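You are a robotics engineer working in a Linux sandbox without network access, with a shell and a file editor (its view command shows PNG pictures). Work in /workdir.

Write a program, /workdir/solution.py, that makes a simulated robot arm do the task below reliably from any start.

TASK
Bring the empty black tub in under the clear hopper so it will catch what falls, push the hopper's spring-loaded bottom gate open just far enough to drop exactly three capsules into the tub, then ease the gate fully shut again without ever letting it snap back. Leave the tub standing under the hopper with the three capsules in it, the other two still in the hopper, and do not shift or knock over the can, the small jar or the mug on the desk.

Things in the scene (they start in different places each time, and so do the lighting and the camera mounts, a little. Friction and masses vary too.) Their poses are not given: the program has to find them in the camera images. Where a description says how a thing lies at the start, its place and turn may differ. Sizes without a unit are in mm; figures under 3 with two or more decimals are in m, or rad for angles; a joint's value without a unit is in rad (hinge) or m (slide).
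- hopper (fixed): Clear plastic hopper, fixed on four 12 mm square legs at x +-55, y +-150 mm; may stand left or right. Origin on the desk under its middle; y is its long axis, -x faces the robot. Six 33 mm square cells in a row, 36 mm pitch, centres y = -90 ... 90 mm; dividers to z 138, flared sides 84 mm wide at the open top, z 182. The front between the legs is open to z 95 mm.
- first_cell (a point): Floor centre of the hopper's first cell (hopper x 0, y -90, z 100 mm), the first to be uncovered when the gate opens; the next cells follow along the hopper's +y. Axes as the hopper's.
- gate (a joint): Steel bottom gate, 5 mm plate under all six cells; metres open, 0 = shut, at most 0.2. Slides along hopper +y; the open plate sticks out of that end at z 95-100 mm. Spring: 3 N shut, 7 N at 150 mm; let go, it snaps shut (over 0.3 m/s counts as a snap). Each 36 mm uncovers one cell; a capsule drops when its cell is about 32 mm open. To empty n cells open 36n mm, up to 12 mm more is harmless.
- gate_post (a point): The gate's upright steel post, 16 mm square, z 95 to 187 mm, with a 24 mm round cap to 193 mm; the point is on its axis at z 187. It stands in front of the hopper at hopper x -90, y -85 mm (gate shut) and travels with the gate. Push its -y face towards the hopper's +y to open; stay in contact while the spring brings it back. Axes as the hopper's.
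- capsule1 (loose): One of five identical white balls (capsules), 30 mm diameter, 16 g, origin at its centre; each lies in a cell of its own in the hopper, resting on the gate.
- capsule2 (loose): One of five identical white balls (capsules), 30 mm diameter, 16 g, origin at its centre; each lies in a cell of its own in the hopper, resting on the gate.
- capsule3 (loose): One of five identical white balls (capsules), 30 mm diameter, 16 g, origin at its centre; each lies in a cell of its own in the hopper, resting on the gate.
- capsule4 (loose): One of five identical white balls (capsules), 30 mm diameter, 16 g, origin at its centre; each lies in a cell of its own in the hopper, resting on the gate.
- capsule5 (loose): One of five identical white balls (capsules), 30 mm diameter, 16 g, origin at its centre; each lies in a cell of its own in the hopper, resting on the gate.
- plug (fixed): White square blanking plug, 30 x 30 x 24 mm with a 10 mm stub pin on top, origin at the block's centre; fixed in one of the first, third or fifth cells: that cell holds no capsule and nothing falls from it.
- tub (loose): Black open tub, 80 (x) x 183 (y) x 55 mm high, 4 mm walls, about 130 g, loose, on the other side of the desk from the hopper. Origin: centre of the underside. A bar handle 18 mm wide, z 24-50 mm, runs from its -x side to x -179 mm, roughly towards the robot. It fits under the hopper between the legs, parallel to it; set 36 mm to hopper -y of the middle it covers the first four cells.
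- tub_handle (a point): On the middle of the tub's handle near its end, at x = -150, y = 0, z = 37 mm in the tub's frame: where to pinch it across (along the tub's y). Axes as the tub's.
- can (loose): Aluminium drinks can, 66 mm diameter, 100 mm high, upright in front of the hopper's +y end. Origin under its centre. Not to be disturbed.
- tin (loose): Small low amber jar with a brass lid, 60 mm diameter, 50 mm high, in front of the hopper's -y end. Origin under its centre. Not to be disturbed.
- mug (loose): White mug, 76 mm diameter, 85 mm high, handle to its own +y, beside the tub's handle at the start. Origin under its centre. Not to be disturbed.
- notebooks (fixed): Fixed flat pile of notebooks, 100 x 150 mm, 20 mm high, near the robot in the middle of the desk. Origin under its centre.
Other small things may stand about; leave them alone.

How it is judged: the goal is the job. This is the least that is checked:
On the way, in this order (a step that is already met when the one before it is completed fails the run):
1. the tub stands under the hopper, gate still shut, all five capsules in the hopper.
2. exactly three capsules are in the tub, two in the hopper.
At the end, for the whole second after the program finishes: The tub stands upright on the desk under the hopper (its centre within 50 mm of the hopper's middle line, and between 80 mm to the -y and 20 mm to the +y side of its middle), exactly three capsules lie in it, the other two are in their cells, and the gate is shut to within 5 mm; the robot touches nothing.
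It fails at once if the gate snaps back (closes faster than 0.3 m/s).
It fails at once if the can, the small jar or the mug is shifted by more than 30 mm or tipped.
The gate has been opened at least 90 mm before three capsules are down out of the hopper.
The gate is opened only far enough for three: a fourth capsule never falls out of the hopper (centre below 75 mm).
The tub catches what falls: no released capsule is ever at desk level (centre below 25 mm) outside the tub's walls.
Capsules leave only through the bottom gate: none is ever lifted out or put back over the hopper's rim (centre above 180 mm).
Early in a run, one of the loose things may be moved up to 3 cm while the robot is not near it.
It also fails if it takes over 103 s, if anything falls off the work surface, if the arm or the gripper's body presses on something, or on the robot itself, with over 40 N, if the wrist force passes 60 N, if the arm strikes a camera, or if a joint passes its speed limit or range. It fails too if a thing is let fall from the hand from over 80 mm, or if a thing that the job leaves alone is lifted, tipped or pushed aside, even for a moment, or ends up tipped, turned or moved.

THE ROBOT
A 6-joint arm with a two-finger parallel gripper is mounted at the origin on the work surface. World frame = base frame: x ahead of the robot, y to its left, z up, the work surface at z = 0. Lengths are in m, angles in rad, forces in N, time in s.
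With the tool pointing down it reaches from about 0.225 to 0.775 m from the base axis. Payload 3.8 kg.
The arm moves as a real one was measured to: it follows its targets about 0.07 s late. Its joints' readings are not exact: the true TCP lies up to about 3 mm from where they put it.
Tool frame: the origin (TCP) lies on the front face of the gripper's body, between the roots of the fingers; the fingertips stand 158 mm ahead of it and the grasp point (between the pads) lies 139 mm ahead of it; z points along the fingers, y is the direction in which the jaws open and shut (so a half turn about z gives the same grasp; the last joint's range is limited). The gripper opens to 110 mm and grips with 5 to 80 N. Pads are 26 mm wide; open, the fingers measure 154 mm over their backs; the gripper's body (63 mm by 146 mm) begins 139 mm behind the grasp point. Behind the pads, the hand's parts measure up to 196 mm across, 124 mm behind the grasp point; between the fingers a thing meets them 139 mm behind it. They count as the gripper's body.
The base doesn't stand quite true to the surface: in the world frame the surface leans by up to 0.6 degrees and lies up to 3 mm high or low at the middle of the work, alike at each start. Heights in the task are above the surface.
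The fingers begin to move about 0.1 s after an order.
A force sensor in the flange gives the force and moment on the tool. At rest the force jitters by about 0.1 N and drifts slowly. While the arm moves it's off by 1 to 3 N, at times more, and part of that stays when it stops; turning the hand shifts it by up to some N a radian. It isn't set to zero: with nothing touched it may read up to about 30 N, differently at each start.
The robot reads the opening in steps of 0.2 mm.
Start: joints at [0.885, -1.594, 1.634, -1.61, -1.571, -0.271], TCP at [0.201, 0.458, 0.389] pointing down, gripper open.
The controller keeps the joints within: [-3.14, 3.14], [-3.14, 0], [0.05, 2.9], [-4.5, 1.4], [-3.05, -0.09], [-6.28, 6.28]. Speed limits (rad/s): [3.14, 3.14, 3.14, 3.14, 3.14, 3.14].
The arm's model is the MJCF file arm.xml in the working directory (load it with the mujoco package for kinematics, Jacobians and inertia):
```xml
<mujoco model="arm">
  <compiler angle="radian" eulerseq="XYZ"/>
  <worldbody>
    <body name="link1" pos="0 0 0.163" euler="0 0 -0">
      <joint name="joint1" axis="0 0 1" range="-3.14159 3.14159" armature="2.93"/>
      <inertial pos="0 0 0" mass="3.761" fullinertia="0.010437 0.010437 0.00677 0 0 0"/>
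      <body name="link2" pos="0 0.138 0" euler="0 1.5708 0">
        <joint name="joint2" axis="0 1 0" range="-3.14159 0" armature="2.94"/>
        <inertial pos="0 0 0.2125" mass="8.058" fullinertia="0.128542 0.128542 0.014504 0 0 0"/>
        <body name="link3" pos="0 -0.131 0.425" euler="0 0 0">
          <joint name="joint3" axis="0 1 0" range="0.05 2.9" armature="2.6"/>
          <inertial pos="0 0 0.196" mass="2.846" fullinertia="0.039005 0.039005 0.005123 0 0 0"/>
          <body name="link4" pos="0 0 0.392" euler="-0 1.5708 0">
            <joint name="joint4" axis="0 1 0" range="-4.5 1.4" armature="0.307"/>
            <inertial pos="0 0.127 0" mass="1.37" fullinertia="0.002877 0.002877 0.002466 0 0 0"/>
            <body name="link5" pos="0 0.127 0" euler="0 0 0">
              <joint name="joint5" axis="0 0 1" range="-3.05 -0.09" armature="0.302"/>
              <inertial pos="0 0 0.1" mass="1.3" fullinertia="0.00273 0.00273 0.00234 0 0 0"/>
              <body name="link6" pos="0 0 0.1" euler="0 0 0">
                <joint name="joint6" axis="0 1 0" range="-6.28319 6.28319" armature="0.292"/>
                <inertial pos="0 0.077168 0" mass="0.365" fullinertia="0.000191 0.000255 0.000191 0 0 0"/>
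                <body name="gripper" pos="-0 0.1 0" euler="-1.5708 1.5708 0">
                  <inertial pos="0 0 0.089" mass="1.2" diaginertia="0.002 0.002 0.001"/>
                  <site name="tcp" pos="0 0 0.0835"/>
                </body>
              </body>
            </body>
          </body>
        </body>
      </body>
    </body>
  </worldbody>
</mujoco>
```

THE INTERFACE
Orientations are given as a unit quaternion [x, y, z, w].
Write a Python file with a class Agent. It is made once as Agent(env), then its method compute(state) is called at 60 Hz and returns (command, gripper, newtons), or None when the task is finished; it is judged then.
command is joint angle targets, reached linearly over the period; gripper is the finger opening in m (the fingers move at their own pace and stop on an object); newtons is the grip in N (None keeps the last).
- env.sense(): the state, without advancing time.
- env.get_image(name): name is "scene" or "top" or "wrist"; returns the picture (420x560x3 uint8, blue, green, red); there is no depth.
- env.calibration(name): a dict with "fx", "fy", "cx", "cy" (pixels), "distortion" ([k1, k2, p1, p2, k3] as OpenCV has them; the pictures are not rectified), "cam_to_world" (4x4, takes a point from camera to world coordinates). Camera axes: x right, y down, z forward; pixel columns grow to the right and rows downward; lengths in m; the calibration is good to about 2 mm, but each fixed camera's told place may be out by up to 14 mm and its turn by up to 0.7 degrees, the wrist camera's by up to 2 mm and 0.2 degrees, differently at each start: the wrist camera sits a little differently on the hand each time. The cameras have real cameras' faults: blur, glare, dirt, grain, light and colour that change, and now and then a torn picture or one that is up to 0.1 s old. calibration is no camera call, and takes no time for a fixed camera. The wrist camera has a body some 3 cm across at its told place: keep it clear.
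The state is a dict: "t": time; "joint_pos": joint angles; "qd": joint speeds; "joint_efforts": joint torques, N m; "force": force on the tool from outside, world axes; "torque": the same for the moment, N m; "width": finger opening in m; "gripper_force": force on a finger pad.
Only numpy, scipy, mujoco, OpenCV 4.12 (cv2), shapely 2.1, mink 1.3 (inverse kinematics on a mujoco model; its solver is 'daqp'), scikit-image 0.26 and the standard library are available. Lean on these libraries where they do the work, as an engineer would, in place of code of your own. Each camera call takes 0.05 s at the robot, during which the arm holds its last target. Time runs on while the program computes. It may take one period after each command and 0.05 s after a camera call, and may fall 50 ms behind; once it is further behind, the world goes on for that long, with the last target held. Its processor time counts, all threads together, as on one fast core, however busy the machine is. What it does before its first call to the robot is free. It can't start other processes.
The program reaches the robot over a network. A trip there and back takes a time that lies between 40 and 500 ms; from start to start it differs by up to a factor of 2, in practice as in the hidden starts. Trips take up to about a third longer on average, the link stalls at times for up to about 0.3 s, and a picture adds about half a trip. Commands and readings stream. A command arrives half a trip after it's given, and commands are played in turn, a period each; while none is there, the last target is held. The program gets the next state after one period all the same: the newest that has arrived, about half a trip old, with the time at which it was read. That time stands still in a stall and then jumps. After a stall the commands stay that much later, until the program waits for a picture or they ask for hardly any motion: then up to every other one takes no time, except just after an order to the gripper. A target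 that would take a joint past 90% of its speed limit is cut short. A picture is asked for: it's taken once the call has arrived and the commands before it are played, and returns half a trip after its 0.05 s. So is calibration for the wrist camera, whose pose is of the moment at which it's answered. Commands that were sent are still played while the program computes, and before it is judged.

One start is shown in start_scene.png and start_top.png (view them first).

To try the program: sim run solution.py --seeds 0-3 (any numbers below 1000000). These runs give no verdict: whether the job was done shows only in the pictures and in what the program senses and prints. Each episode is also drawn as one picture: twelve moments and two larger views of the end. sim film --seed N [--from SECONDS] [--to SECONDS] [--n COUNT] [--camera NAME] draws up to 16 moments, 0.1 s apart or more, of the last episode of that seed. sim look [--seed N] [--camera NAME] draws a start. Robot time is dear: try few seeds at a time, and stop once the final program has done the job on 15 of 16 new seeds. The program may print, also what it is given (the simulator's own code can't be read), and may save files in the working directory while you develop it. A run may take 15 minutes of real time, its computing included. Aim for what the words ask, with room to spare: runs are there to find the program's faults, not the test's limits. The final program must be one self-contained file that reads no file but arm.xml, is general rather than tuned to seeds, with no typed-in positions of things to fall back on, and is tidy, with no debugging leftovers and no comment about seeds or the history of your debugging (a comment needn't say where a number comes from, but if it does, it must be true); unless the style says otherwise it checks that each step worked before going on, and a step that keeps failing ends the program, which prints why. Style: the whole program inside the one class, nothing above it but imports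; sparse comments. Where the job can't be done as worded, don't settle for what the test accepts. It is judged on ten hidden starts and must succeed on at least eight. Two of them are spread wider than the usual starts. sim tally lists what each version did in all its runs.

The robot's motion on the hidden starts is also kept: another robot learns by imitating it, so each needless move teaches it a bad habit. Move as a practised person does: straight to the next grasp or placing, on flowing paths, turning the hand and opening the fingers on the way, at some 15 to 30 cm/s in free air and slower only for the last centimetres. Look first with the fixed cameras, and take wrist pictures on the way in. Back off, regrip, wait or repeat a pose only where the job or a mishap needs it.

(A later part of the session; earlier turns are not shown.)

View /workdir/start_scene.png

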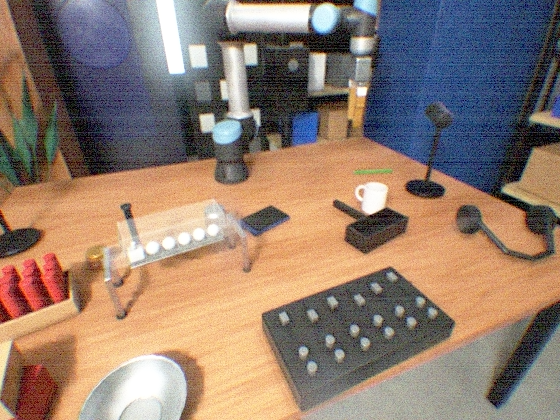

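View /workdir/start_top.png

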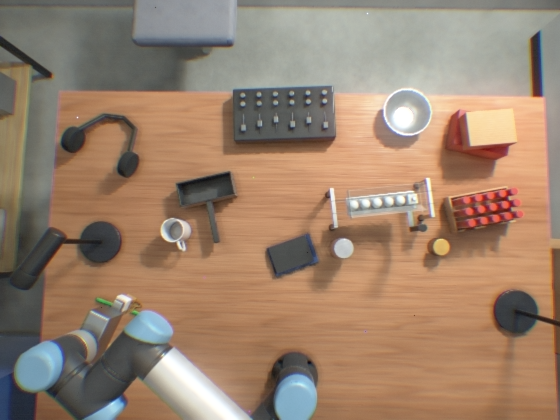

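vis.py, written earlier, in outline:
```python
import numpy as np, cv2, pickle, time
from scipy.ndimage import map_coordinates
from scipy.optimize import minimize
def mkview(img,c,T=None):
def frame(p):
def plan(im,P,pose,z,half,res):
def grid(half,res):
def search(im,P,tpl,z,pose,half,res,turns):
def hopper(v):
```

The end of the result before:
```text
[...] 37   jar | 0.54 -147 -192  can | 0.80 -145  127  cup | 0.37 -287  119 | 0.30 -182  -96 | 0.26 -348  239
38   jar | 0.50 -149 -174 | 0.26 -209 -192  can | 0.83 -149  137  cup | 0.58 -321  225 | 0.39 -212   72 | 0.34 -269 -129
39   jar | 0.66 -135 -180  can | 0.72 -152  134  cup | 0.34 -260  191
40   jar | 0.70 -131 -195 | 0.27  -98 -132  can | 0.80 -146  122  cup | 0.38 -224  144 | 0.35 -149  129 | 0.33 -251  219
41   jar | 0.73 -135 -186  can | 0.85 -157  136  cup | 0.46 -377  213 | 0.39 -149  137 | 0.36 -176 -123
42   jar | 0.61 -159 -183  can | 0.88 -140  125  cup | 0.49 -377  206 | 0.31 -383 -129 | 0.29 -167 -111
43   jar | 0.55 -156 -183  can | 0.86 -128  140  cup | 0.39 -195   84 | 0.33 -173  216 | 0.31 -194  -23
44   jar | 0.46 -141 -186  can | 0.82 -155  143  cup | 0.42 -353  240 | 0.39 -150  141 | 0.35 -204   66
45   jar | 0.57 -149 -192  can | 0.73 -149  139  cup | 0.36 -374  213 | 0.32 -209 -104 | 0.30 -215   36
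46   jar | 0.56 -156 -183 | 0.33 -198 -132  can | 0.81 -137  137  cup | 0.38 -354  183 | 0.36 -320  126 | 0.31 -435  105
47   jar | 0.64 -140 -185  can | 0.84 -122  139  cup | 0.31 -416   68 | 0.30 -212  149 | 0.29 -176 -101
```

```bash
cd /workdir; cat > t.py <<'E'
from vis import *
out=[]
for k in (0,1):
    d=pickle.load(open(f'data/p{k}.pkl','rb')); row=[]
    for n in ('wrist','top','scene'):
        v=mkview(d[n],d['c'+n])
        o=plan(*v,(.3,.39,0),.09,(.1,.1),.0005).clip(0,255).astype(np.uint8)
        o[::40]//=2;o[:,::40]//=2
        row.append(o)
    out.append(np.hstack(row))
cv2.imwrite('m.png',np.vstack(out))
E
python t.py
```

View /workdir/m.png

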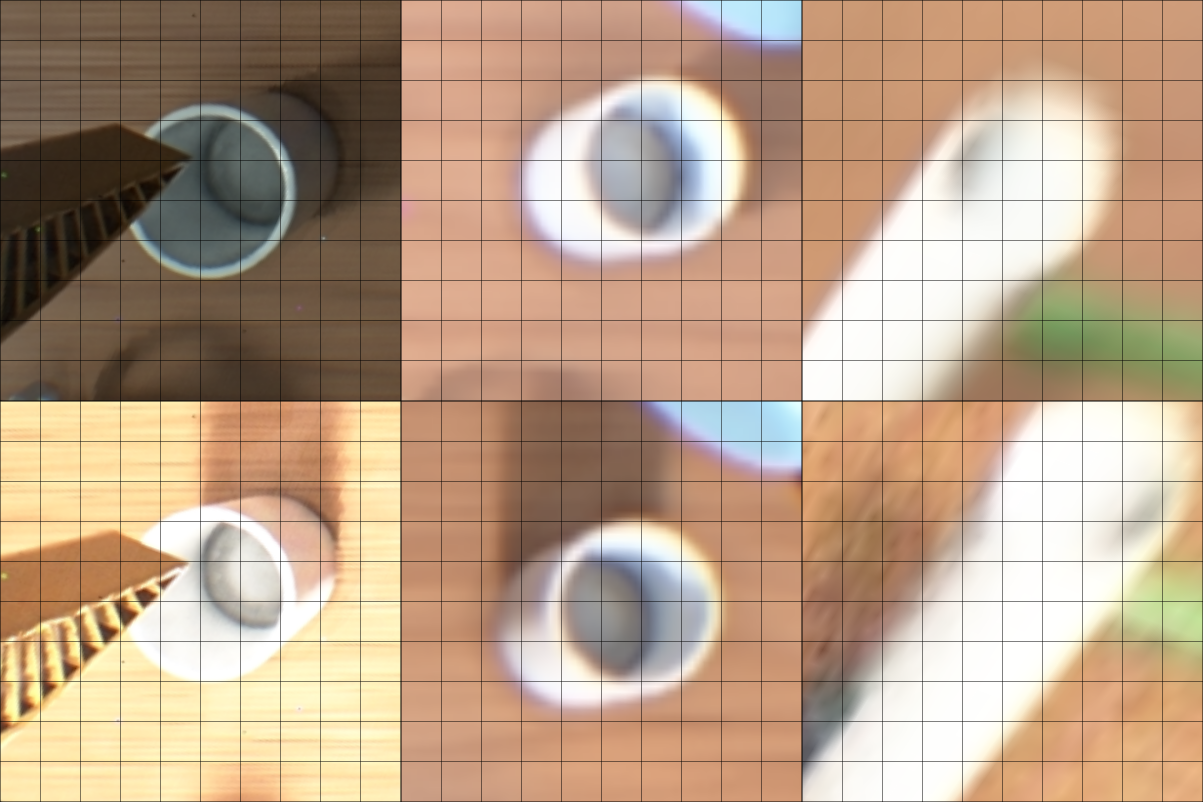

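```bash
cd /workdir; cat > vis3.py <<'E'
from vis import *
from skimage.feature import peak_local_max
def discs(v,pose,half,r,z,ch,order,res=.003):
    im,P=v
    a=cv2.GaussianBlur(plan(im[...,ch],P,pose,z,half,res),(0,0),1.)
    g=cv2.Sobel(a,-1,0,1)+1j*cv2.Sobel(a,-1,1,0)
    w=abs(g)/(abs(g)+2*np.median(abs(g))+1)
    if order==2: w*=cv2.dilate(a,np.ones((5,5)))>1.1*np.median(a)
    x,y=grid((.051,.051),res); ring=np.exp(-((np.hypot(x,y)-r)/res)**2); ring/=ring.sum(); ph=np.arctan2(-y,-x)
    sc=sum(cv2.filter2D(w*f(order*np.angle(g)),-1,ring*f(order*ph)) for f in (np.cos,np.sin))
    return [(sc[i,j],*(frame(pose)@[i*res-half[0],j*res-half[1],0,1])[:2],r,z) for i,j in peak_local_max(sc,14,threshold_abs=.3,exclude_border=False)]
if __name__=='__main__':
    c=pickle.load(open('data/p0.pkl','rb'))['ctop']
    for s in range(48):
        v=mkview(cv2.imread(f'looks/top_{s}.png'),c)
        print(s,' | '.join('%.2f %4d %4d'%(f[0],f[1]*1e3,f[2]*1e3) for f in discs(v,(.38,0,0),(.2,.5),.039,.095,0,2)[:5]))
E
python vis3.py
```

```text
0 0.84  510 -131 | 0.79  291  439 | 0.38  579  409
1 0.78  282  418 | 0.67  474  277 | 0.36  432  -55
2 0.78  300  436 | 0.67  558   90 | 0.43  573  265 | 0.33  480  499
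3 0.79  321  400 | 0.41  513  -46 | 0.37  573  379 | 0.31  213  451
4 0.81  495  -17 | 0.78  291  409 | 0.46  492  406 | 0.37  204  475 | 0.33  570  169
5 0.80  306  400 | 0.62  519  472 | 0.41  536   61
6 0.86  531  -46 | 0.74  291  436 | 0.64  548  346
7 0.81  486  247 | 0.80  300  412 | 0.44  534  -74
8 0.89  534  -22 | 0.60  429  469 | 0.31  192  484 | 0.30  564  216
9 0.63  294  388 | 0.57  468  349 | 0.37  402  -97
10 0.83  474  -28 | 0.76  329  436 | 0.40  576  397
11 0.76  534 -109 | 0.67  288  400 | 0.37  441  433 | 0.32  522  219
12 0.67  459  403 | 0.51  471 -115
13 0.75  297  415 | 0.42  441   67 | 0.34  548 -140 | 0.32  183  475 | 0.31  570  -28
14 0.76  329  406 | 0.37  474    7
15 0.84  522 -148 | 0.80  312  409 | 0.53  531  358 | 0.32  195  427
16 0.77  276  400 | 0.74  435  280 | 0.42  504  -43 | 0.30  573 -305
17 0.86  525  -85 | 0.81  306  409 | 0.48  567  355
18 0.71  335  379 | 0.64  522  304
19 0.79  288  433 | 0.63  552  316 | 0.46  570   -5
20 0.82  465  225 | 0.72  306  439 | 0.39  510  -37 | 0.32  423  -34
21 0.76  270  442 | 0.71  558   10 | 0.47  507  403
22 0.75  285  412 | 0.73  536  241 | 0.56  447  -94 | 0.32  579 -160
23 0.80  318  421 | 0.54  498  475 | 0.32  219  472 | 0.31  579  -91
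24 0.81  450  301 | 0.40  429  -34 | 0.35  573 -143 | 0.34  564  -94 | 0.33  192  451
25 0.78  303  412 | 0.78  534  -62 | 0.51  489  325
26 0.82  501 -203 | 0.79  306  412 | 0.43  573  352 | 0.31  192  451
27 0.83  471  331 | 0.78  321  412 | 0.43  222  475
28 0.85  468 -160 | 0.75  285  406 | 0.54  501  310
29 0.84  450 -191 | 0.76  279  397 | 0.42  567  262
30 0.81  525  -25 | 0.80  267  421 | 0.51  474  373
31 0.81  522  292 | 0.75  291  445 | 0.39  435  -28 | 0.38  579 -109 | 0.32  552 -293
32 0.76  303  427 | 0.66  542  310 | 0.58  548   55 | 0.38  192  484
33 0.82  480  331 | 0.79  315  418 | 0.46  567   22
34 0.84  486 -134 | 0.75  303  424 | 0.46  474  382
35 0.81  429  219 | 0.77  279  418 | 0.51  480 -131
36 0.82  438 -169 | 0.78  303  451 | 0.64  471  271
37 0.73  273  406 | 0.70  498  454 | 0.48  504  -91 | 0.30  579  451
38 0.82  489 -100 | 0.78  321  409 | 0.56  507  304 | 0.35  204  421
39 0.78  291  427 | 0.67  548  313 | 0.40  456  -71 | 0.32  579 -323
40 0.83  447  259 | 0.78  279  403 | 0.46  567  -31
41 0.86  468 -134 | 0.76  306  433 | 0.61  552  355
42 0.85  423  -52 | 0.80  318  448 | 0.40  579  352
43 0.76  300  430 | 0.72  536  339 | 0.49  465  -88 | 0.30  435  268
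44 0.83  519 -137 | 0.76  276  415 | 0.53  507  331
45 0.74  438  -97 | 0.70  297  415 | 0.53  548  339
46 0.77  312  415 | 0.72  540  -74 | 0.53  536  376 | 0.34  207  465
47 0.76  492 -197 | 0.76  297  415 | 0.38  180  499
```

```bash
cd /workdir; cat > solution.py <<'E'
import cv2
import mink
import mujoco
import numpy as np
import shapely
from scipy.ndimage import map_coordinates
from scipy.optimize import least_squares, minimize
from scipy.spatial.transform import Rotation
from skimage.feature import peak_local_max


class Agent:
    """Poses are (x, y, z, yaw). The hand's pose is that of its grasp point, fingers down, camera ahead."""

    class Failed(Exception):
        pass

    DT = 1 / 60
    GRASP_DEPTH = 0.139
    OPENING = 0.05
    GRIP = 60.0
    FAST, STEADY, SLOW = 0.26, 0.12, 0.04
    PITCH = 0.036
    CELLS = (np.arange(6) - 2.5) * PITCH
    HANDLE = np.array([-0.150, 0.0, 0.047, 0.0])
    POST = np.array([-0.090, -0.085, 0.187, 0.0])
    CAP_RADIUS = 0.012
    BERTH = np.array([0.0, -0.032, 0.0, 0.0])
    CARRY_Z, ENTRY_Z = 0.13, 0.026

    def __init__(self, env):
        cv2.setNumThreads(1)
        self.arm = mink.Configuration(mujoco.MjModel.from_xml_path("arm.xml"))
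        self.gauge = mink.Configuration(self.arm.model)
        self.reach = mink.FrameTask("tcp", "site", position_cost=1.0, orientation_cost=0.3)
        self.limits = [mink.ConfigurationLimit(self.arm.model)]
        self.footprint = shapely.union_all([
            shapely.box(-0.04, -0.0915, 0.04, 0.0915),
            shapely.box(-0.179, -0.009, 0.0, 0.009),
            shapely.box(-0.163, -0.031, -0.137, 0.031)])

        self.env = env
        self.state = env.sense()
        self.arm.update(np.array(self.state["joint_pos"]))
        self.cameras = {name: env.calibration(name) for name in ("top", "wrist")}
        tcp = self.tcp(self.arm.q)
        self.wrist_mount = np.linalg.inv(tcp) @ self.cameras["wrist"]["cam_to_world"]
        self.hand = np.r_[tcp[:3, 3] + self.GRASP_DEPTH * tcp[:3, 2], np.arctan2(-tcp[1, 0], -tcp[0, 0])]
        self.opening = self.state["width"]
        self.script = self.job()

    def compute(self, state):
        self.state = state
        try:
            next(self.script)
        except StopIteration:
            return None
        except self.Failed as why:
            print(f"Stopped: {why}")
            return None
        return self.arm.q, self.opening, self.GRIP

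    # ---- the job

    def job(self):
        view = self.look("top")
        _, hopper = self.find_hopper(view)
        _, tub = self.find_tub(view, (0.52, 0, 0, 0), (0.24, 0.44), 0.8)
        things = self.find_things(view, hopper)
        print("top", hopper, tub, things)

        self.opening = self.OPENING
        yield from self.glide((self.place(tub, (-0.12, 0, 0.24, 0)), self.FAST))
        yield from self.hold(0.08)
        view = self.look("wrist")
        s, near = self.find_tub(view, self.place(tub, (-0.055, 0, 0, 0)), (0.06, 0.06), 0.25)
        print("wrist tub", s, near)
        hopper[:2] += near[:2] - tub[:2]
        handle = self.place(near, self.HANDLE)
        yield from self.glide((self.raised(handle, 0.09), self.FAST), (self.raised(handle, 0.025), self.FAST), (handle, 0.08))
        self.opening = 0.0
        yield from self.hold(0.8)
        print("width", self.state["width"], self.state["gripper_force"])
        self.look("wrist")

        entry, clear = self.plan_entry(things)
        print("entry", entry, clear)
        side = np.sign(self.relative(hopper, near)[1])
        via = (entry[0] - 0.01, side * 0.21, self.CARRY_Z, entry[3])
        stage = self.place(hopper, self.raised(entry, self.CARRY_Z))
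        held = lambda p: self.place(p, self.HANDLE)
        yield from self.glide((held(self.raised(near, self.CARRY_Z)), self.FAST), (held(self.place(hopper, via)), self.FAST), (held(stage), self.FAST))
        yield from self.hold(0.08)
        view = self.look("top")
        self.look("wrist")
        self.look("scene")
        s1, seen = self.find_hopper(view)
        s2, carried = self.find_tub(view, self.place(stage, (-0.055, 0, 0, 0)), (0.06, 0.06), 0.15)
        hopper = self.place(stage, self.relative(carried, seen))
        print("stage", s1, s2, seen, carried, stage, hopper)
        entry, clear = self.plan_entry(things)
        at = lambda p, z: held(self.place(hopper, self.raised(p, z)))
        yield from self.glide((at(entry, 0.105), self.STEADY), (at(entry, 0.05), 0.2), (at(entry, self.ENTRY_Z), self.STEADY),
                              (at(0.3 * entry + 0.7 * self.BERTH, self.ENTRY_Z), self.STEADY),
                              (at(self.BERTH, 0.012), 0.08), (at(self.BERTH, -0.002), 0.02))
        self.look("scene")
        self.opening = self.OPENING
        yield from self.hold(0.5)
        yield from self.glide((self.raised(self.hand, 0.185), self.FAST), (self.place(hopper, self.POST + (-0.005, 0, 0.06, 0)), self.FAST))
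        yield from self.hold(0.08)
        view = self.look("wrist")
        s, hopper2 = self.find_hopper(view, hopper, (0.02, 0.02), 0.06)
        print("wrist hopper", s, hopper2)
        post = lambda y, z=0: self.place(hopper, self.POST + (0, y, z, 0))
        slack = self.OPENING / 2 - self.CAP_RADIUS
        yield from self.glide((post(0, 0.03), self.STEADY), (post(0), 0.08), (post(slack + 0.005), self.SLOW), (post(slack + 0.114), 0.1))
        yield from self.hold(0.3)
        self.look("wrist")
        self.look("scene")
        yield from self.glide((post(slack + 0.012), 0.09), (post(0), 0.03), (post(0, 0.06), 0.15))
        yield from self.hold(0.08)
        self.look("wrist")
        self.look("scene")

    def plan_entry(self, things):
        """Where to lower the tub in front of the hopper so that it slides to its berth with most room."""
        legs = [(x, y, 0.011) for x in (-0.055, 0.055) for y in (-0.15, 0.15)]
        discs = np.array(legs + list(things))
        share = np.linspace(0, 1, 16)[:, None]

        def room(poses, discs):
            d = discs[None, :, :2] - poses[:, None, :2]
            local = (d[..., 0] + 1j * d[..., 1]) * np.exp(-1j * poses[:, 3:])
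            return (shapely.distance(self.footprint, shapely.points(local.real, local.imag)) - discs[:, 2]).ravel()

        def gaps(p):
            entry = np.insert(p, 2, 0.0)
            return np.r_[room(entry + share * (self.BERTH - entry), discs),
                         room(entry[None], np.array([(*self.POST[:2], self.CAP_RADIUS)]))]

        def cost(p):
            return np.r_[np.maximum(0.025 - gaps(p), 0) ** 2 / 0.01, (p - (-0.16, self.BERTH[1], 0)) * (0.1, 0.1, 0.02)]

        best = min((least_squares(cost, (-0.18, self.BERTH[1], turn), x_scale=(1, 1, 5), max_nfev=20)
                    for turn in (-0.3, 0.0, 0.3)), key=lambda fit: fit.cost)
        return np.insert(best.x, 2, 0.0), gaps(best.x).min()

    # ---- geometry and motion

    @staticmethod
    def frame(pose):
        c, s = np.cos(pose[3]), np.sin(pose[3])
        return np.array([[c, -s, 0, pose[0]], [s, c, 0, pose[1]], [0, 0, 1, pose[2]], [0, 0, 0, 1]])

    def place(self, base, local):
        return np.r_[(self.frame(base) @ np.r_[local[:3], 1])[:3], base[3] + local[3]]

    def relative(self, base, pose):
        return np.r_[np.linalg.solve(self.frame(base), np.r_[pose[:3], 1])[:3], pose[3] - base[3]]

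    @staticmethod
    def raised(pose, height):
        return np.add(pose, (0, 0, height, 0))

    def tcp(self, joints):
        self.gauge.update(np.array(joints))
        return self.gauge.get_transform_frame_to_world("tcp", "site").as_matrix()

    def aim(self, pose):
        self.hand = pose
        target = self.frame(self.raised(pose, self.GRASP_DEPTH)) @ np.diag([-1.0, 1, -1, 1])
        self.reach.set_target(mink.SE3.from_matrix(target))
        for _ in range(2):
            speed = mink.solve_ik(self.arm, [self.reach], self.DT, "daqp", damping=1e-6, limits=self.limits)
            self.arm.integrate_inplace(speed, self.DT)

    def glide(self, *legs):
        """One flowing move along (pose, speed) legs, its corners and ends rounded."""
        knots = np.array([self.hand] + [pose for pose, _ in legs])
        lengths = np.linalg.norm(np.diff(knots, axis=0) * (1, 1, 1, 0.2), axis=1)
        times = np.r_[0, np.cumsum(lengths / [speed for _, speed in legs])]
        window = np.hanning(29)
        ticks = np.arange(1 - len(window), times[-1] / self.DT + len(window)) * self.DT
        path = [np.convolve(np.interp(ticks, times, axis), window / window.sum(), "valid") for axis in knots.T]
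        for pose in np.transpose(path):
            self.aim(pose)
            yield

    def hold(self, seconds):
        for _ in range(round(seconds / self.DT)):
            yield

    # ---- vision

    def look(self, name):
        """An undistorted picture and its 3x4 projection from the world."""
        image, camera = self.env.get_image(name), self.cameras[name]
        pose = camera["cam_to_world"]
        if name == "wrist":
            pose = self.tcp(self.env.sense()["joint_pos"]) @ self.wrist_mount
        lens = np.array([[camera["fx"], 0, camera["cx"]], [0, camera["fy"], camera["cy"]], [0, 0, 1]])
        image = cv2.undistort(image, lens, np.array(camera["distortion"]))
        return image.astype(np.float32), lens @ np.linalg.inv(pose)[:3]

    def plan_view(self, image, projection, pose, half, step):
        """The picture resampled on the level plane through a pose: rows along its x, columns along its y."""
        rows, columns = np.round(2 * np.array(half) / step).astype(int) + 1
        to_plane = np.array([[0, step, -half[0]], [step, 0, -half[1]], [0, 0, 0], [0, 0, 1]])
        return cv2.warpPerspective(image, projection @ self.frame(pose) @ to_plane, (columns, rows),
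                                   flags=cv2.INTER_LINEAR | cv2.WARP_INVERSE_MAP, borderMode=cv2.BORDER_REPLICATE)

    @staticmethod
    def grid(half, step):
        return np.meshgrid(*[np.arange(-h, h + step / 2, step) for h in half], indexing="ij")

    @staticmethod
    def band(image, fine, coarse):
        image = image.astype(np.float32)
        return cv2.GaussianBlur(image, (0, 0), fine) - cv2.GaussianBlur(image, (0, 0), coarse)

    def match(self, image, projection, pattern, step, around, half, turn):
        """The level pose, within half and turn of around, at which the pattern correlates best."""
        pattern = self.band(pattern, 0.7, 4.5)
        extent = (np.array(pattern.shape) - 1) * step / 2 + half
        found = []
        for angle in np.linspace(-turn, turn, 2 * int(np.ceil(turn / 0.06)) + 1):
            pose = np.add(around, (0, 0, 0, angle))
            plan = self.band(self.plan_view(image, projection, pose, extent, step), 0.7, 4.5)
            _, score, _, (j, i) = cv2.minMaxLoc(cv2.matchTemplate(plan, pattern, cv2.TM_CCOEFF_NORMED))
            found.append((score, self.place(pose, (i * step - half[0], j * step - half[1], 0, 0))))
        return max(found, key=lambda f: f[0])

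    def fit_edges(self, image, projection, pose, points, normals):
        """Shift and turn the pose until its outline lies on edges that are brighter on the normals' side."""
        pixel = (projection @ np.r_[pose[:3], 1])[2] / np.linalg.norm(projection[0, :3]) * 1.25
        for blur in (2.5, 1.0):
            smooth = cv2.GaussianBlur(image, (0, 0), blur)
            probes = np.r_[points + blur * pixel * normals, points - blur * pixel * normals]
            probes = np.c_[probes, np.ones(len(probes))].T

            def moved(d):
                return self.place(pose, (d[0], d[1], 0, 10 * d[2]))

            def contrast(d):
                u, v, w = projection @ self.frame(moved(d)) @ probes
                bright, dark = map_coordinates(smooth, [v / w, u / w], order=1, mode="nearest").reshape(2, -1)
                return np.arcsinh((bright - dark) / 10)

            fit = minimize(lambda d: -contrast(d).mean(), np.zeros(3), method="Nelder-Mead", options=dict(
                initial_simplex=np.r_[np.zeros((1, 3)), np.eye(3) * blur * pixel], xatol=1e-4, fatol=1e-3))
            support, pose = np.mean(contrast(fit.x) > 0.5), moved(fit.x)
        return support, pose

    def find_tub(self, view, around, half, turn):
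        image, projection = view[0][..., 2], view[1]
        x, y = self.grid((0.12, 0.12), 0.005)
        x = x - 0.055
        pattern = (abs(x) < 0.043) & (abs(y) < 0.094) | (x < 0) & (abs(y) < 0.01)
        score, pose = self.match(-image, projection, pattern, 0.005, self.raised(around, 0.04), half, turn)
        pose = self.place(pose, (0.055, 0, -0.04, 0))

        eye = self.relative(pose, np.r_[np.linalg.solve(projection[:, :3], -projection[:, 3]), 0])[:2]
        sides = [((0.04, -0.08), (0.04, 0.08), (1, 0), (0, 0.055), 24)]
        for s in (-1, 1):
            sides += [((-0.04, s * 0.03), (-0.04, s * 0.08), (-1, 0), (0, 0.055), 10),
                      ((-0.03, s * 0.0915), (0.03, s * 0.0915), (0, s), (0, 0.055), 16),
                      ((-0.17, s * 0.009), (-0.06, s * 0.009), (0, s), (0.024, 0.05), 16)]
        points, normals = [], []
        for start, end, normal, (bottom, top), count in sides:
            z = bottom if np.dot(eye - start, normal) > 0 else top
            points += list(np.linspace((*start, z), (*end, z), count))
            normals += [(*normal, 0)] * count
        support, pose = self.fit_edges(image, projection, pose, np.array(points), np.array(normals))
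        return (score, support), pose

    def find_hopper(self, view, around=(0.6, 0, 0, 0), half=(0.22, 0.44), turn=0.6):
        image, projection = view[0][..., 0], view[1]
        x, y = self.grid((0.072, 0.172), 0.004)
        pattern = (np.hypot(x[..., None], y[..., None] - self.CELLS).min(-1) < 0.015) | (
            (abs(x) < 0.06) & (abs(abs(y) - 0.15) < 0.007))
        score, pose = self.match(image, projection, pattern, 0.004, self.raised(around, 0.11), half, turn)
        pose = self.raised(pose, -0.11)
        angles = np.linspace(0, 2 * np.pi, 16, endpoint=False)
        rim = np.c_[np.cos(angles), np.sin(angles), 0 * angles]
        points = [(0, y, 0.115) + 0.015 * rim for y in self.CELLS]
        normals = [-rim] * 6
        for y in (-0.15, 0.15):
            for s in (-1, 1):
                points.append(np.linspace((-0.05, y + s * 0.006, 0.11), (0.05, y + s * 0.006, 0.11), 12))
                normals.append(np.tile((0, -s, 0), (12, 1)))
        support, pose = self.fit_edges(image, projection, pose, np.vstack(points), np.vstack(normals))
        return (score, support), pose

    def find_round(self, view, channel, base, centre, half, radius, rim=False):
        """(score, x, y) in base's frame of the bright discs, or rims, near centre, best first."""
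        step, margin = 0.003, 0.051
        extent = np.add(half, margin)
        plan = self.plan_view(view[0][..., channel], view[1], self.place(base, (*centre, 0)), extent, step)
        plan = cv2.GaussianBlur(plan, (0, 0), 1.0)
        slope = cv2.Sobel(plan, -1, 0, 1) + 1j * cv2.Sobel(plan, -1, 1, 0)
        weight = abs(slope) / (abs(slope) + 2 * np.median(abs(slope)) + 1)
        if rim:
            weight *= cv2.dilate(plan, np.ones((5, 5))) > 1.1 * np.median(plan)
        order = 2 if rim else 1
        x, y = self.grid((margin, margin), step)
        ring = np.exp(-((np.hypot(x, y) - radius) / step) ** 2)
        score = sum(cv2.filter2D(weight * f(order * np.angle(slope)), -1, ring * f(order * np.arctan2(-y, -x)))
                    for f in (np.cos, np.sin)) / ring.sum()
        return [(score[i, j], centre[0] + i * step - extent[0], centre[1] + j * step - extent[1])
                for i, j in peak_local_max(score, 14, exclude_border=round(margin / step))]

    def find_things(self, view, hopper):
        can = self.find_round(view, 0, hopper, (-0.14, 0.14, 0.1), (0.075, 0.075), 0.033)[0]
        jar = self.find_round(view, 1, hopper, (-0.14, -0.18, 0.05), (0.075, 0.075), 0.029)[0]
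        cups = self.find_round(view, 0, hopper, (-0.24, 0, 0.095), (0.16, 0.26), 0.039, rim=True)
        cups = [(x, y, 0.043) for score, x, y in cups if score > 0.55 and np.hypot(x - can[1], y - can[2]) > 0.05]
        return [(*can[1:], 0.033), (*jar[1:], 0.03)] + cups
E
cat > dbg_tail.py <<'E'


import pickle, time
np.set_printoptions(precision=4, suppress=True, legacy='1.25', linewidth=200)
_Base = Agent
class Agent(_Base):
    def __init__(s, env):
        s.log = dict(views=[], st=[]); s.tag = '%d' % (time.time() * 1000 % 1e9)
        super().__init__(env)
        s.cameras['scene'] = env.calibration('scene') if 'scene' not in s.cameras else s.cameras['scene']
        print('TAG', s.tag)
    def look(s, name):
        v = super().look(name)
        s.log['views'].append((name, s.env.sense()['t'], v[0].astype(np.uint8), v[1], s.hand.copy()))
        return v
    def compute(s, st):
        try:
            r = super().compute(st)
        except Exception:
            pickle.dump(s.log, open(f'/workdir/data/r{s.tag}.pkl', 'wb')); raise
        s.log['st'].append((st, s.hand.copy(), s.opening, s.arm.q))
        if r is None:
            s.log['vars'] = {k: v for k, v in s.__dict__.items() if isinstance(v, (np.ndarray, list, float, int))}
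            pickle.dump(s.log, open(f'/workdir/data/r{s.tag}.pkl', 'wb'))
        return r
E
cat > off.py <<'E'
import pickle, numpy as np, cv2, time, importlib
np.set_printoptions(precision=4, suppress=True, legacy='1.25', linewidth=200)
from solution import Agent
D=pickle.load(open('data/p0.pkl','rb'))
class Env:
    img=None
    def sense(s): return D['s']
    def calibration(s,n): return D['c'+n]
    def get_image(s,n): return s.img
env=Env(); A=Agent(env)
def load(tag): return pickle.load(open(f'data/r{tag}.pkl','rb'))
def V(v): return v[2].astype(np.float32),v[3]
E
cat > t.py <<'E'
from off import *
for s in range(48):
    env.img=cv2.imread(f'looks/top_{s}.png'); t0=time.process_time(); v=A.look('top')
    sh,h=A.find_hopper(v); st,t=A.find_tub(v,(0.52, 0, 0, 0), (0.24, 0.44), 0.8); th=A.find_things(v,h); t1=time.process_time();e,c=A.plan_entry(th)
    print(s,np.round(sh,2),h,np.round(st,2),t,len(th),e,'%.3f'%c,'%.2f %.2f'%(t1-t0,time.process_time()-t1))
t0=time.process_time();n=sum(1 for _ in A.glide((np.array([.5,0,.2,0]),.25)));print(n,(time.process_time()-t0)/n,A.tcp(A.arm.q))
E
python t.py
```

```text
0 [0.63 0.98] [ 0.6743  0.2521  0.     -0.2626] [0.69 0.94] [ 0.6494 -0.2664  0.     -0.0141] 3 [-0.1726 -0.0152  0.     -0.0989] 0.017 0.21 0.07
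1 [0.59 0.97] [ 0.5967 -0.1634  0.      0.2432] [0.48 0.79] [ 0.5937  0.1613  0.     -0.0662] 2 [-0.1592  0.0017  0.     -0.0817] 0.018 0.20 0.06
2 [0.73 0.98] [ 0.5724  0.3349  0.     -0.2415] [0.62 0.81] [ 0.6528 -0.0508  0.     -0.1435] 3 [-0.1705 -0.031   0.      0.2322] 0.014 0.19 0.07
3 [0.75 1.  ] [ 0.6689 -0.1893  0.     -0.0131] [0.66 0.88] [ 0.6598  0.2168  0.     -0.2144] 2 [-0.1677 -0.0109  0.     -0.0971] 0.017 0.20 0.09
4 [0.77 1.  ] [ 0.5866  0.23    0.     -0.252 ] [0.71 0.98] [ 0.5892 -0.1897  0.     -0.3347] 3 [-0.1605 -0.008   0.     -0.0724] 0.018 0.20 0.07
5 [0.6  0.98] [ 0.6625 -0.0896  0.     -0.1274] [0.6  0.85] [ 0.6447  0.3235  0.     -0.1773] 2 [-0.18   -0.0155  0.     -0.0891] 0.017 0.21 0.08
6 [0.7  0.99] [ 0.6702  0.2034  0.     -0.1001] [0.68 0.89] [ 0.6678 -0.2074  0.     -0.1543] 3 [-0.1739 -0.0124  0.     -0.1138] 0.017 0.20 0.08
7 [0.79 0.99] [ 0.6317 -0.2201  0.     -0.1913] [0.66 0.9 ] [0.6378 0.1418 0.     0.1684] 2 [-0.1872 -0.0165  0.     -0.1061] 0.017 0.19 0.07
8 [0.7 1. ] [0.5926 0.3492 0.     0.0975] [0.6  0.78] [ 0.6112 -0.1688  0.     -0.2281] 2 [-0.1778 -0.0159  0.     -0.0805] 0.017 0.19 0.08
9 [0.53 0.75] [ 0.5663 -0.1934  0.      0.149 ] [0.68 0.94] [0.6126 0.2717 0.     0.2842] 2 [-0.1931 -0.0203  0.     -0.0724] 0.017 0.20 0.07
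10 [0.69 1.  ] [ 0.68    0.2476  0.     -0.2345] [0.7  0.83] [ 0.6315 -0.1237  0.      0.1623] 3 [-0.219  -0.0223  0.     -0.059 ] 0.016 0.19 0.08
11 [0.65 0.98] [ 0.5456  0.2889  0.     -0.2505] [0.67 0.94] [ 0.5862 -0.2963  0.     -0.5289] 3 [-0.1661 -0.0306  0.      0.1623] 0.014 0.20 0.07
12 [0.63 0.9 ] [ 0.5962 -0.281   0.     -0.1951] [0.59 0.93] [ 0.5853  0.2524  0.     -0.1648] 2 [-0.1605 -0.0059  0.     -0.0761] 0.018 0.19 0.07
13 [0.77 1.  ] [ 0.5562 -0.0685  0.     -0.1242] [0.62 0.81] [ 0.682   0.2287  0.     -0.2508] 2 [-0.2049 -0.0183  0.     -0.0947] 0.017 0.19 0.08
14 [0.65 0.97] [ 0.639  -0.1058  0.      0.1379] [0.46 0.94] [0.7061 0.2462 0.     0.0443] 2 [-0.1608 -0.005   0.     -0.0916] 0.018 0.19 0.06
15 [0.75 1.  ] [ 0.6328  0.2011  0.     -0.2586] [0.53 0.94] [ 0.593  -0.2946  0.     -0.3028] 3 [-0.1872 -0.0173  0.     -0.0932] 0.017 0.18 0.07
16 [0.77 0.99] [ 0.636  -0.2019  0.     -0.0666] [0.59 0.93] [0.5848 0.204  0.     0.3204] 2 [-0.1604  0.0026  0.     -0.0625] 0.018 0.19 0.05
17 [0.69 0.98] [ 0.6772  0.2059  0.     -0.1061] [0.61 0.73] [ 0.6657 -0.2421  0.     -0.0983] 3 [-0.1682 -0.0091  0.     -0.1249] 0.018 0.18 0.07
18 [0.53 0.75] [ 0.7126 -0.2151  0.     -0.2602] [0.65 0.86] [ 0.6547  0.1748  0.     -0.1065] 2 [-0.1677 -0.0109  0.     -0.0971] 0.017 0.18 0.07
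19 [0.83 1.  ] [ 0.6593 -0.1676  0.     -0.2566] [0.67 0.91] [ 0.6535  0.1645  0.     -0.2279] 2 [-0.1684 -0.0094  0.     -0.1215] 0.017 0.19 0.07
20 [0.62 0.97] [ 0.6442 -0.1802  0.     -0.0171] [0.52 0.83] [0.6085 0.1202 0.     0.0647] 2 [-0.1679 -0.0088  0.     -0.128 ] 0.018 0.18 0.07
21 [0.66 0.99] [ 0.612   0.2452  0.     -0.2118] [0.67 0.86] [ 0.6208 -0.1509  0.     -0.3324] 3 [-0.1735 -0.0118  0.     -0.1229] 0.017 0.19 0.08
22 [0.74 0.99] [ 0.5827 -0.2312  0.      0.064 ] [0.59 0.77] [0.6555 0.1152 0.     0.0402] 2 [-0.1607 -0.0033  0.     -0.1066] 0.018 0.19 0.06
23 [0.75 1.  ] [ 0.5958  0.3213  0.     -0.2404] [0.57 0.95] [ 0.6366 -0.2485  0.     -0.3807] 3 [-0.1738 -0.0302  0.      0.2622] 0.015 0.19 0.06
24 [0.83 1.  ] [ 0.5633 -0.1702  0.     -0.0469] [0.54 0.8 ] [ 0.5678  0.1446  0.     -0.115 ] 2 [-0.1641 -0.0076  0.     -0.1041] 0.018 0.19 0.07
25 [0.78 1.  ] [ 0.6305  0.1962  0.     -0.0617] [0.61 0.92] [ 0.6957 -0.1317  0.      0.442 ] 3 [-0.1975 -0.0237  0.     -0.0424] 0.016 0.19 0.06
26 [0.77 1.  ] [0.7108 0.2159 0.     0.0261] [0.63 0.8 ] [ 0.6022 -0.3378  0.     -0.0885] 3 [-0.1641 -0.0076  0.     -0.1041] 0.018 0.19 0.07
27 [0.73 1.  ] [ 0.7065 -0.1972  0.     -0.1445] [0.67 0.81] [0.6047 0.1951 0.     0.0331] 2 [-0.1985 -0.0181  0.     -0.098 ] 0.017 0.19 0.07
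28 [0.75 0.96] [ 0.6173  0.1458  0.     -0.2704] [0.65 0.72] [ 0.6067 -0.2832  0.      0.1318] 3 [-0.1739 -0.0162  0.     -0.0684] 0.017 0.20 0.07
29 [0.72 0.99] [ 0.6859  0.1058  0.     -0.1008] [0.67 0.96] [ 0.5681 -0.3723  0.     -0.2528] 2 [-0.1597  0.0006  0.     -0.0756] 0.018 0.19 0.05
30 [0.77 0.98] [0.6229 0.257  0.     0.0613] [0.61 0.81] [ 0.6077 -0.1816  0.     -0.3103] 3 [-0.1876 -0.0175  0.     -0.0885] 0.017 0.19 0.07
31 [0.67 0.99] [ 0.558  -0.1761  0.     -0.0655] [0.59 0.8 ] [ 0.6184  0.1442  0.     -0.264 ] 2 [-0.1737 -0.0121  0.     -0.1185] 0.017 0.19 0.08
32 [0.77 0.97] [ 0.6566 -0.0887  0.     -0.1019] [0.57 0.81] [0.6808 0.215  0.     0.1675] 2 [-0.1684 -0.0094  0.     -0.1215] 0.017 0.19 0.07
33 [0.72 0.98] [ 0.6724 -0.1411  0.     -0.177 ] [0.62 0.84] [ 0.6329  0.1885  0.     -0.0264] 2 [-0.1608 -0.0048  0.     -0.0949] 0.018 0.19 0.07
34 [0.8 1. ] [0.6212 0.2581 0.     0.0353] [0.72 0.95] [ 0.6336 -0.2234  0.      0.3072] 3 [-0.1805 -0.0148  0.     -0.1058] 0.017 0.19 0.08
35 [0.65 0.97] [ 0.6596 -0.2361  0.      0.2209] [0.67 0.81] [0.5911 0.1099 0.     0.079 ] 2 [-0.1603 -0.0031  0.     -0.0713] 0.018 0.19 0.06
36 [0.71 0.99] [ 0.6114  0.1168  0.     -0.0844] [0.63 0.75] [ 0.5776 -0.3067  0.     -0.0594] 2 [-0.1605 -0.0033  0.     -0.0683] 0.018 0.19 0.07
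37 [0.67 0.98] [ 0.659  -0.2074  0.      0.0994] [0.5 0.7] [0.6205 0.3348 0.     0.1305] 2 [-0.1735 -0.013   0.     -0.1024] 0.017 0.18 0.07
38 [0.72 1.  ] [0.6619 0.1766 0.     0.0263] [0.61 0.79] [ 0.5836 -0.2612  0.     -0.2693] 3 [-0.1671 -0.0111  0.     -0.0902] 0.017 0.19 0.07
39 [0.74 1.  ] [ 0.5937 -0.2105  0.     -0.1244] [0.57 0.57] [ 0.6161  0.152   0.     -0.4339] 2 [-0.1779 -0.0159  0.     -0.0806] 0.017 0.18 0.07
40 [0.81 1.  ] [ 0.6732 -0.1856  0.     -0.2377] [0.59 0.84] [ 0.5876  0.1304  0.     -0.0566] 2 [-0.1875 -0.0177  0.     -0.0832] 0.017 0.18 0.07
41 [0.69 0.97] [0.7243 0.2457 0.     0.158 ] [0.61 0.76] [ 0.5874 -0.2691  0.      0.0186] 3 [-0.1622 -0.0088  0.     -0.077 ] 0.017 0.17 0.08
42 [0.68 0.97] [0.7205 0.2299 0.     0.0554] [0.55 0.84] [ 0.5542 -0.1748  0.      0.0071] 3 [-0.1805 -0.0148  0.     -0.1059] 0.017 0.18 0.07
43 [0.79 0.99] [ 0.5913 -0.2334  0.     -0.0015] [0.61 0.81] [ 0.6182  0.1924  0.     -0.2146] 2 [-0.1608 -0.0039  0.     -0.1028] 0.018 0.17 0.06
44 [0.74 1.  ] [0.6829 0.2211 0.     0.1843] [0.64 0.9 ] [ 0.6014 -0.3067  0.     -0.2975] 2 [-0.1607 -0.0061  0.     -0.0722] 0.018 0.17 0.06
45 [0.61 0.9 ] [0.6992 0.2157 0.     0.1326] [0.75 0.96] [ 0.5959 -0.2263  0.      0.0717] 3 [-0.1597 -0.0024  0.     -0.0818] 0.018 0.17 0.06
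46 [0.78 0.99] [0.6798 0.2468 0.     0.0582] [0.52 0.79] [ 0.7118 -0.1369  0.      0.3745] 3 [-0.1642 -0.007   0.     -0.1113] 0.018 0.17 0.07
47 [0.71 0.97] [ 0.7036  0.2407  0.     -0.188 ] [0.69 0.92] [ 0.6835 -0.3017  0.      0.1991] 2 [-0.1605 -0.0027  0.     -0.1095] 0.018 0.17 0.05
172 0.0003216112500000059 [[-1.    -0.     0.     0.5  ]
 [-0.     1.    -0.    -0.   ]
 [-0.    -0.    -1.     0.339]
 [ 0.     0.     0.     1.   ]]
```

```bash
cd /workdir; python - <<'E'
s=open('solution.py').read()
s=s.replace("[0.0, -0.032, 0.0, 0.0]","[0.0, -0.030, 0.0, 0.0]")
s=s.replace("np.maximum(0.025 - gaps(p), 0) ** 2 / 0.01, (p - (-0.16, self.BERTH[1], 0)) * (0.1, 0.1, 0.02)]","np.maximum(0.018 - gaps(p), 0), (p - (-0.16, self.BERTH[1], 0)) * (0.1, 0.1, 0.03)]")
s=s.replace("legs = [(x, y, 0.011)","legs = [(x, y, 0.01)")
open('solution.py','w').write(s)
E
cat solution.py dbg_tail.py > dev.py; sim run dev.py --seeds 1
```

```text
seed 1: ran (23.8 s, 0.21 s of it while the program computed)
  peaks (forces smoothed over 0.04 s; joint_speed as a share of its limit): {'wrist_N': 5.91, 'joint_speed': 0.41}
  printed:
    TAG 217892454
    top [ 0.5966 -0.1634  0.      0.2433] [ 0.5938  0.1613  0.     -0.0657] [(-0.122, 0.14600000000000002, 0.033), (-0.14600000000000002, -0.183, 0.03)]
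    wrist tub (0.38209736347198486, 0.6203703703703703) [ 0.6065  0.1322  0.     -0.1117]
    width 0.0158 59.91128250811016
    entry [-0.16 -0.03  0.    0.  ] 0.017999999999998975
    stage (0.5845024585723877, 0.9652777777777778) (0.7522502541542053, 0.9629629629629629) [ 0.5966 -0.1634  0.      0.2427] [ 0.4531 -0.2383  0.13    0.2539] [ 0.4613 -0.2603  0.13    0.2433] [ 0.6056 -0.1869  0.      0.232 ]
    wrist hopper (0.6091049909591675, 0.7777777777777778) [ 0.6015 -0.1835  0.      0.2289]
seed 1 drawn, picture: /workdir/pics/film_3_1.png
1 run
```

View /workdir/pics/film_3_1.png

```bash
cd /workdir; cat > views.py <<'E'
from off import *
import sys
L=load(sys.argv[1]); ims=[v[2] for v in L['views']]
while len(ims)%3: ims.append(ims[0]*0)
cv2.imwrite('m.png',np.vstack([np.hstack(ims[i:i+3]) for i in range(0,len(ims),3)]))
for v in L['views']: print(v[0],v[1],v[4])
E
python views.py 217892454; python -c "import matplotlib"
```

View /workdir/m.png

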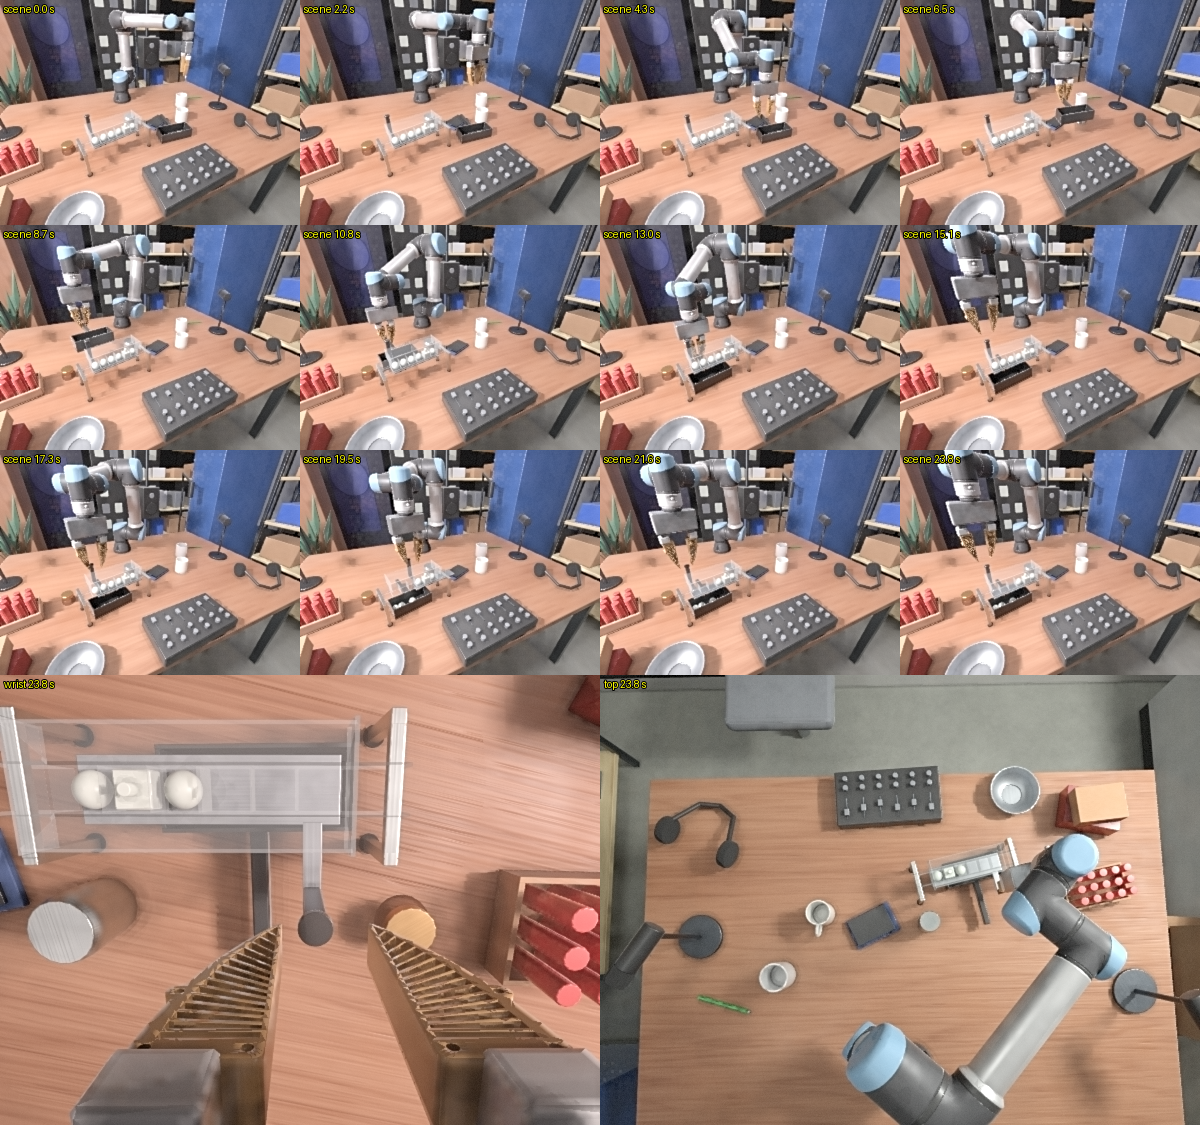

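```text
top 0.3083 [0.2015 0.4576 0.2499 1.156 ]
wrist 3.0667 [ 0.474   0.1692  0.24   -0.0657]
wrist 5.5917 [ 0.4574  0.1489  0.047  -0.1117]
top 9.0083 [ 0.3157 -0.2964  0.177   0.2433]
wrist 9.25 [ 0.3157 -0.2964  0.177   0.2433]
scene 9.4917 [ 0.3157 -0.2964  0.177   0.2433]
scene 13.225 [ 0.4665 -0.2506  0.045   0.232 ]
wrist 15.5333 [ 0.5327 -0.2915  0.247   0.232 ]
wrist 18.7833 [ 0.5083 -0.1667  0.187   0.232 ]
scene 19.0167 [ 0.5083 -0.1667  0.187   0.232 ]
wrist 22.2083 [ 0.5375 -0.2903  0.247   0.232 ]
scene 22.4417 [ 0.5375 -0.2903  0.247   0.232 ]
Traceback (most recent call last):
  File "<string>", line 1, in <module>
    import matplotlib
ModuleNotFoundError: No module named 'matplotlib'
```

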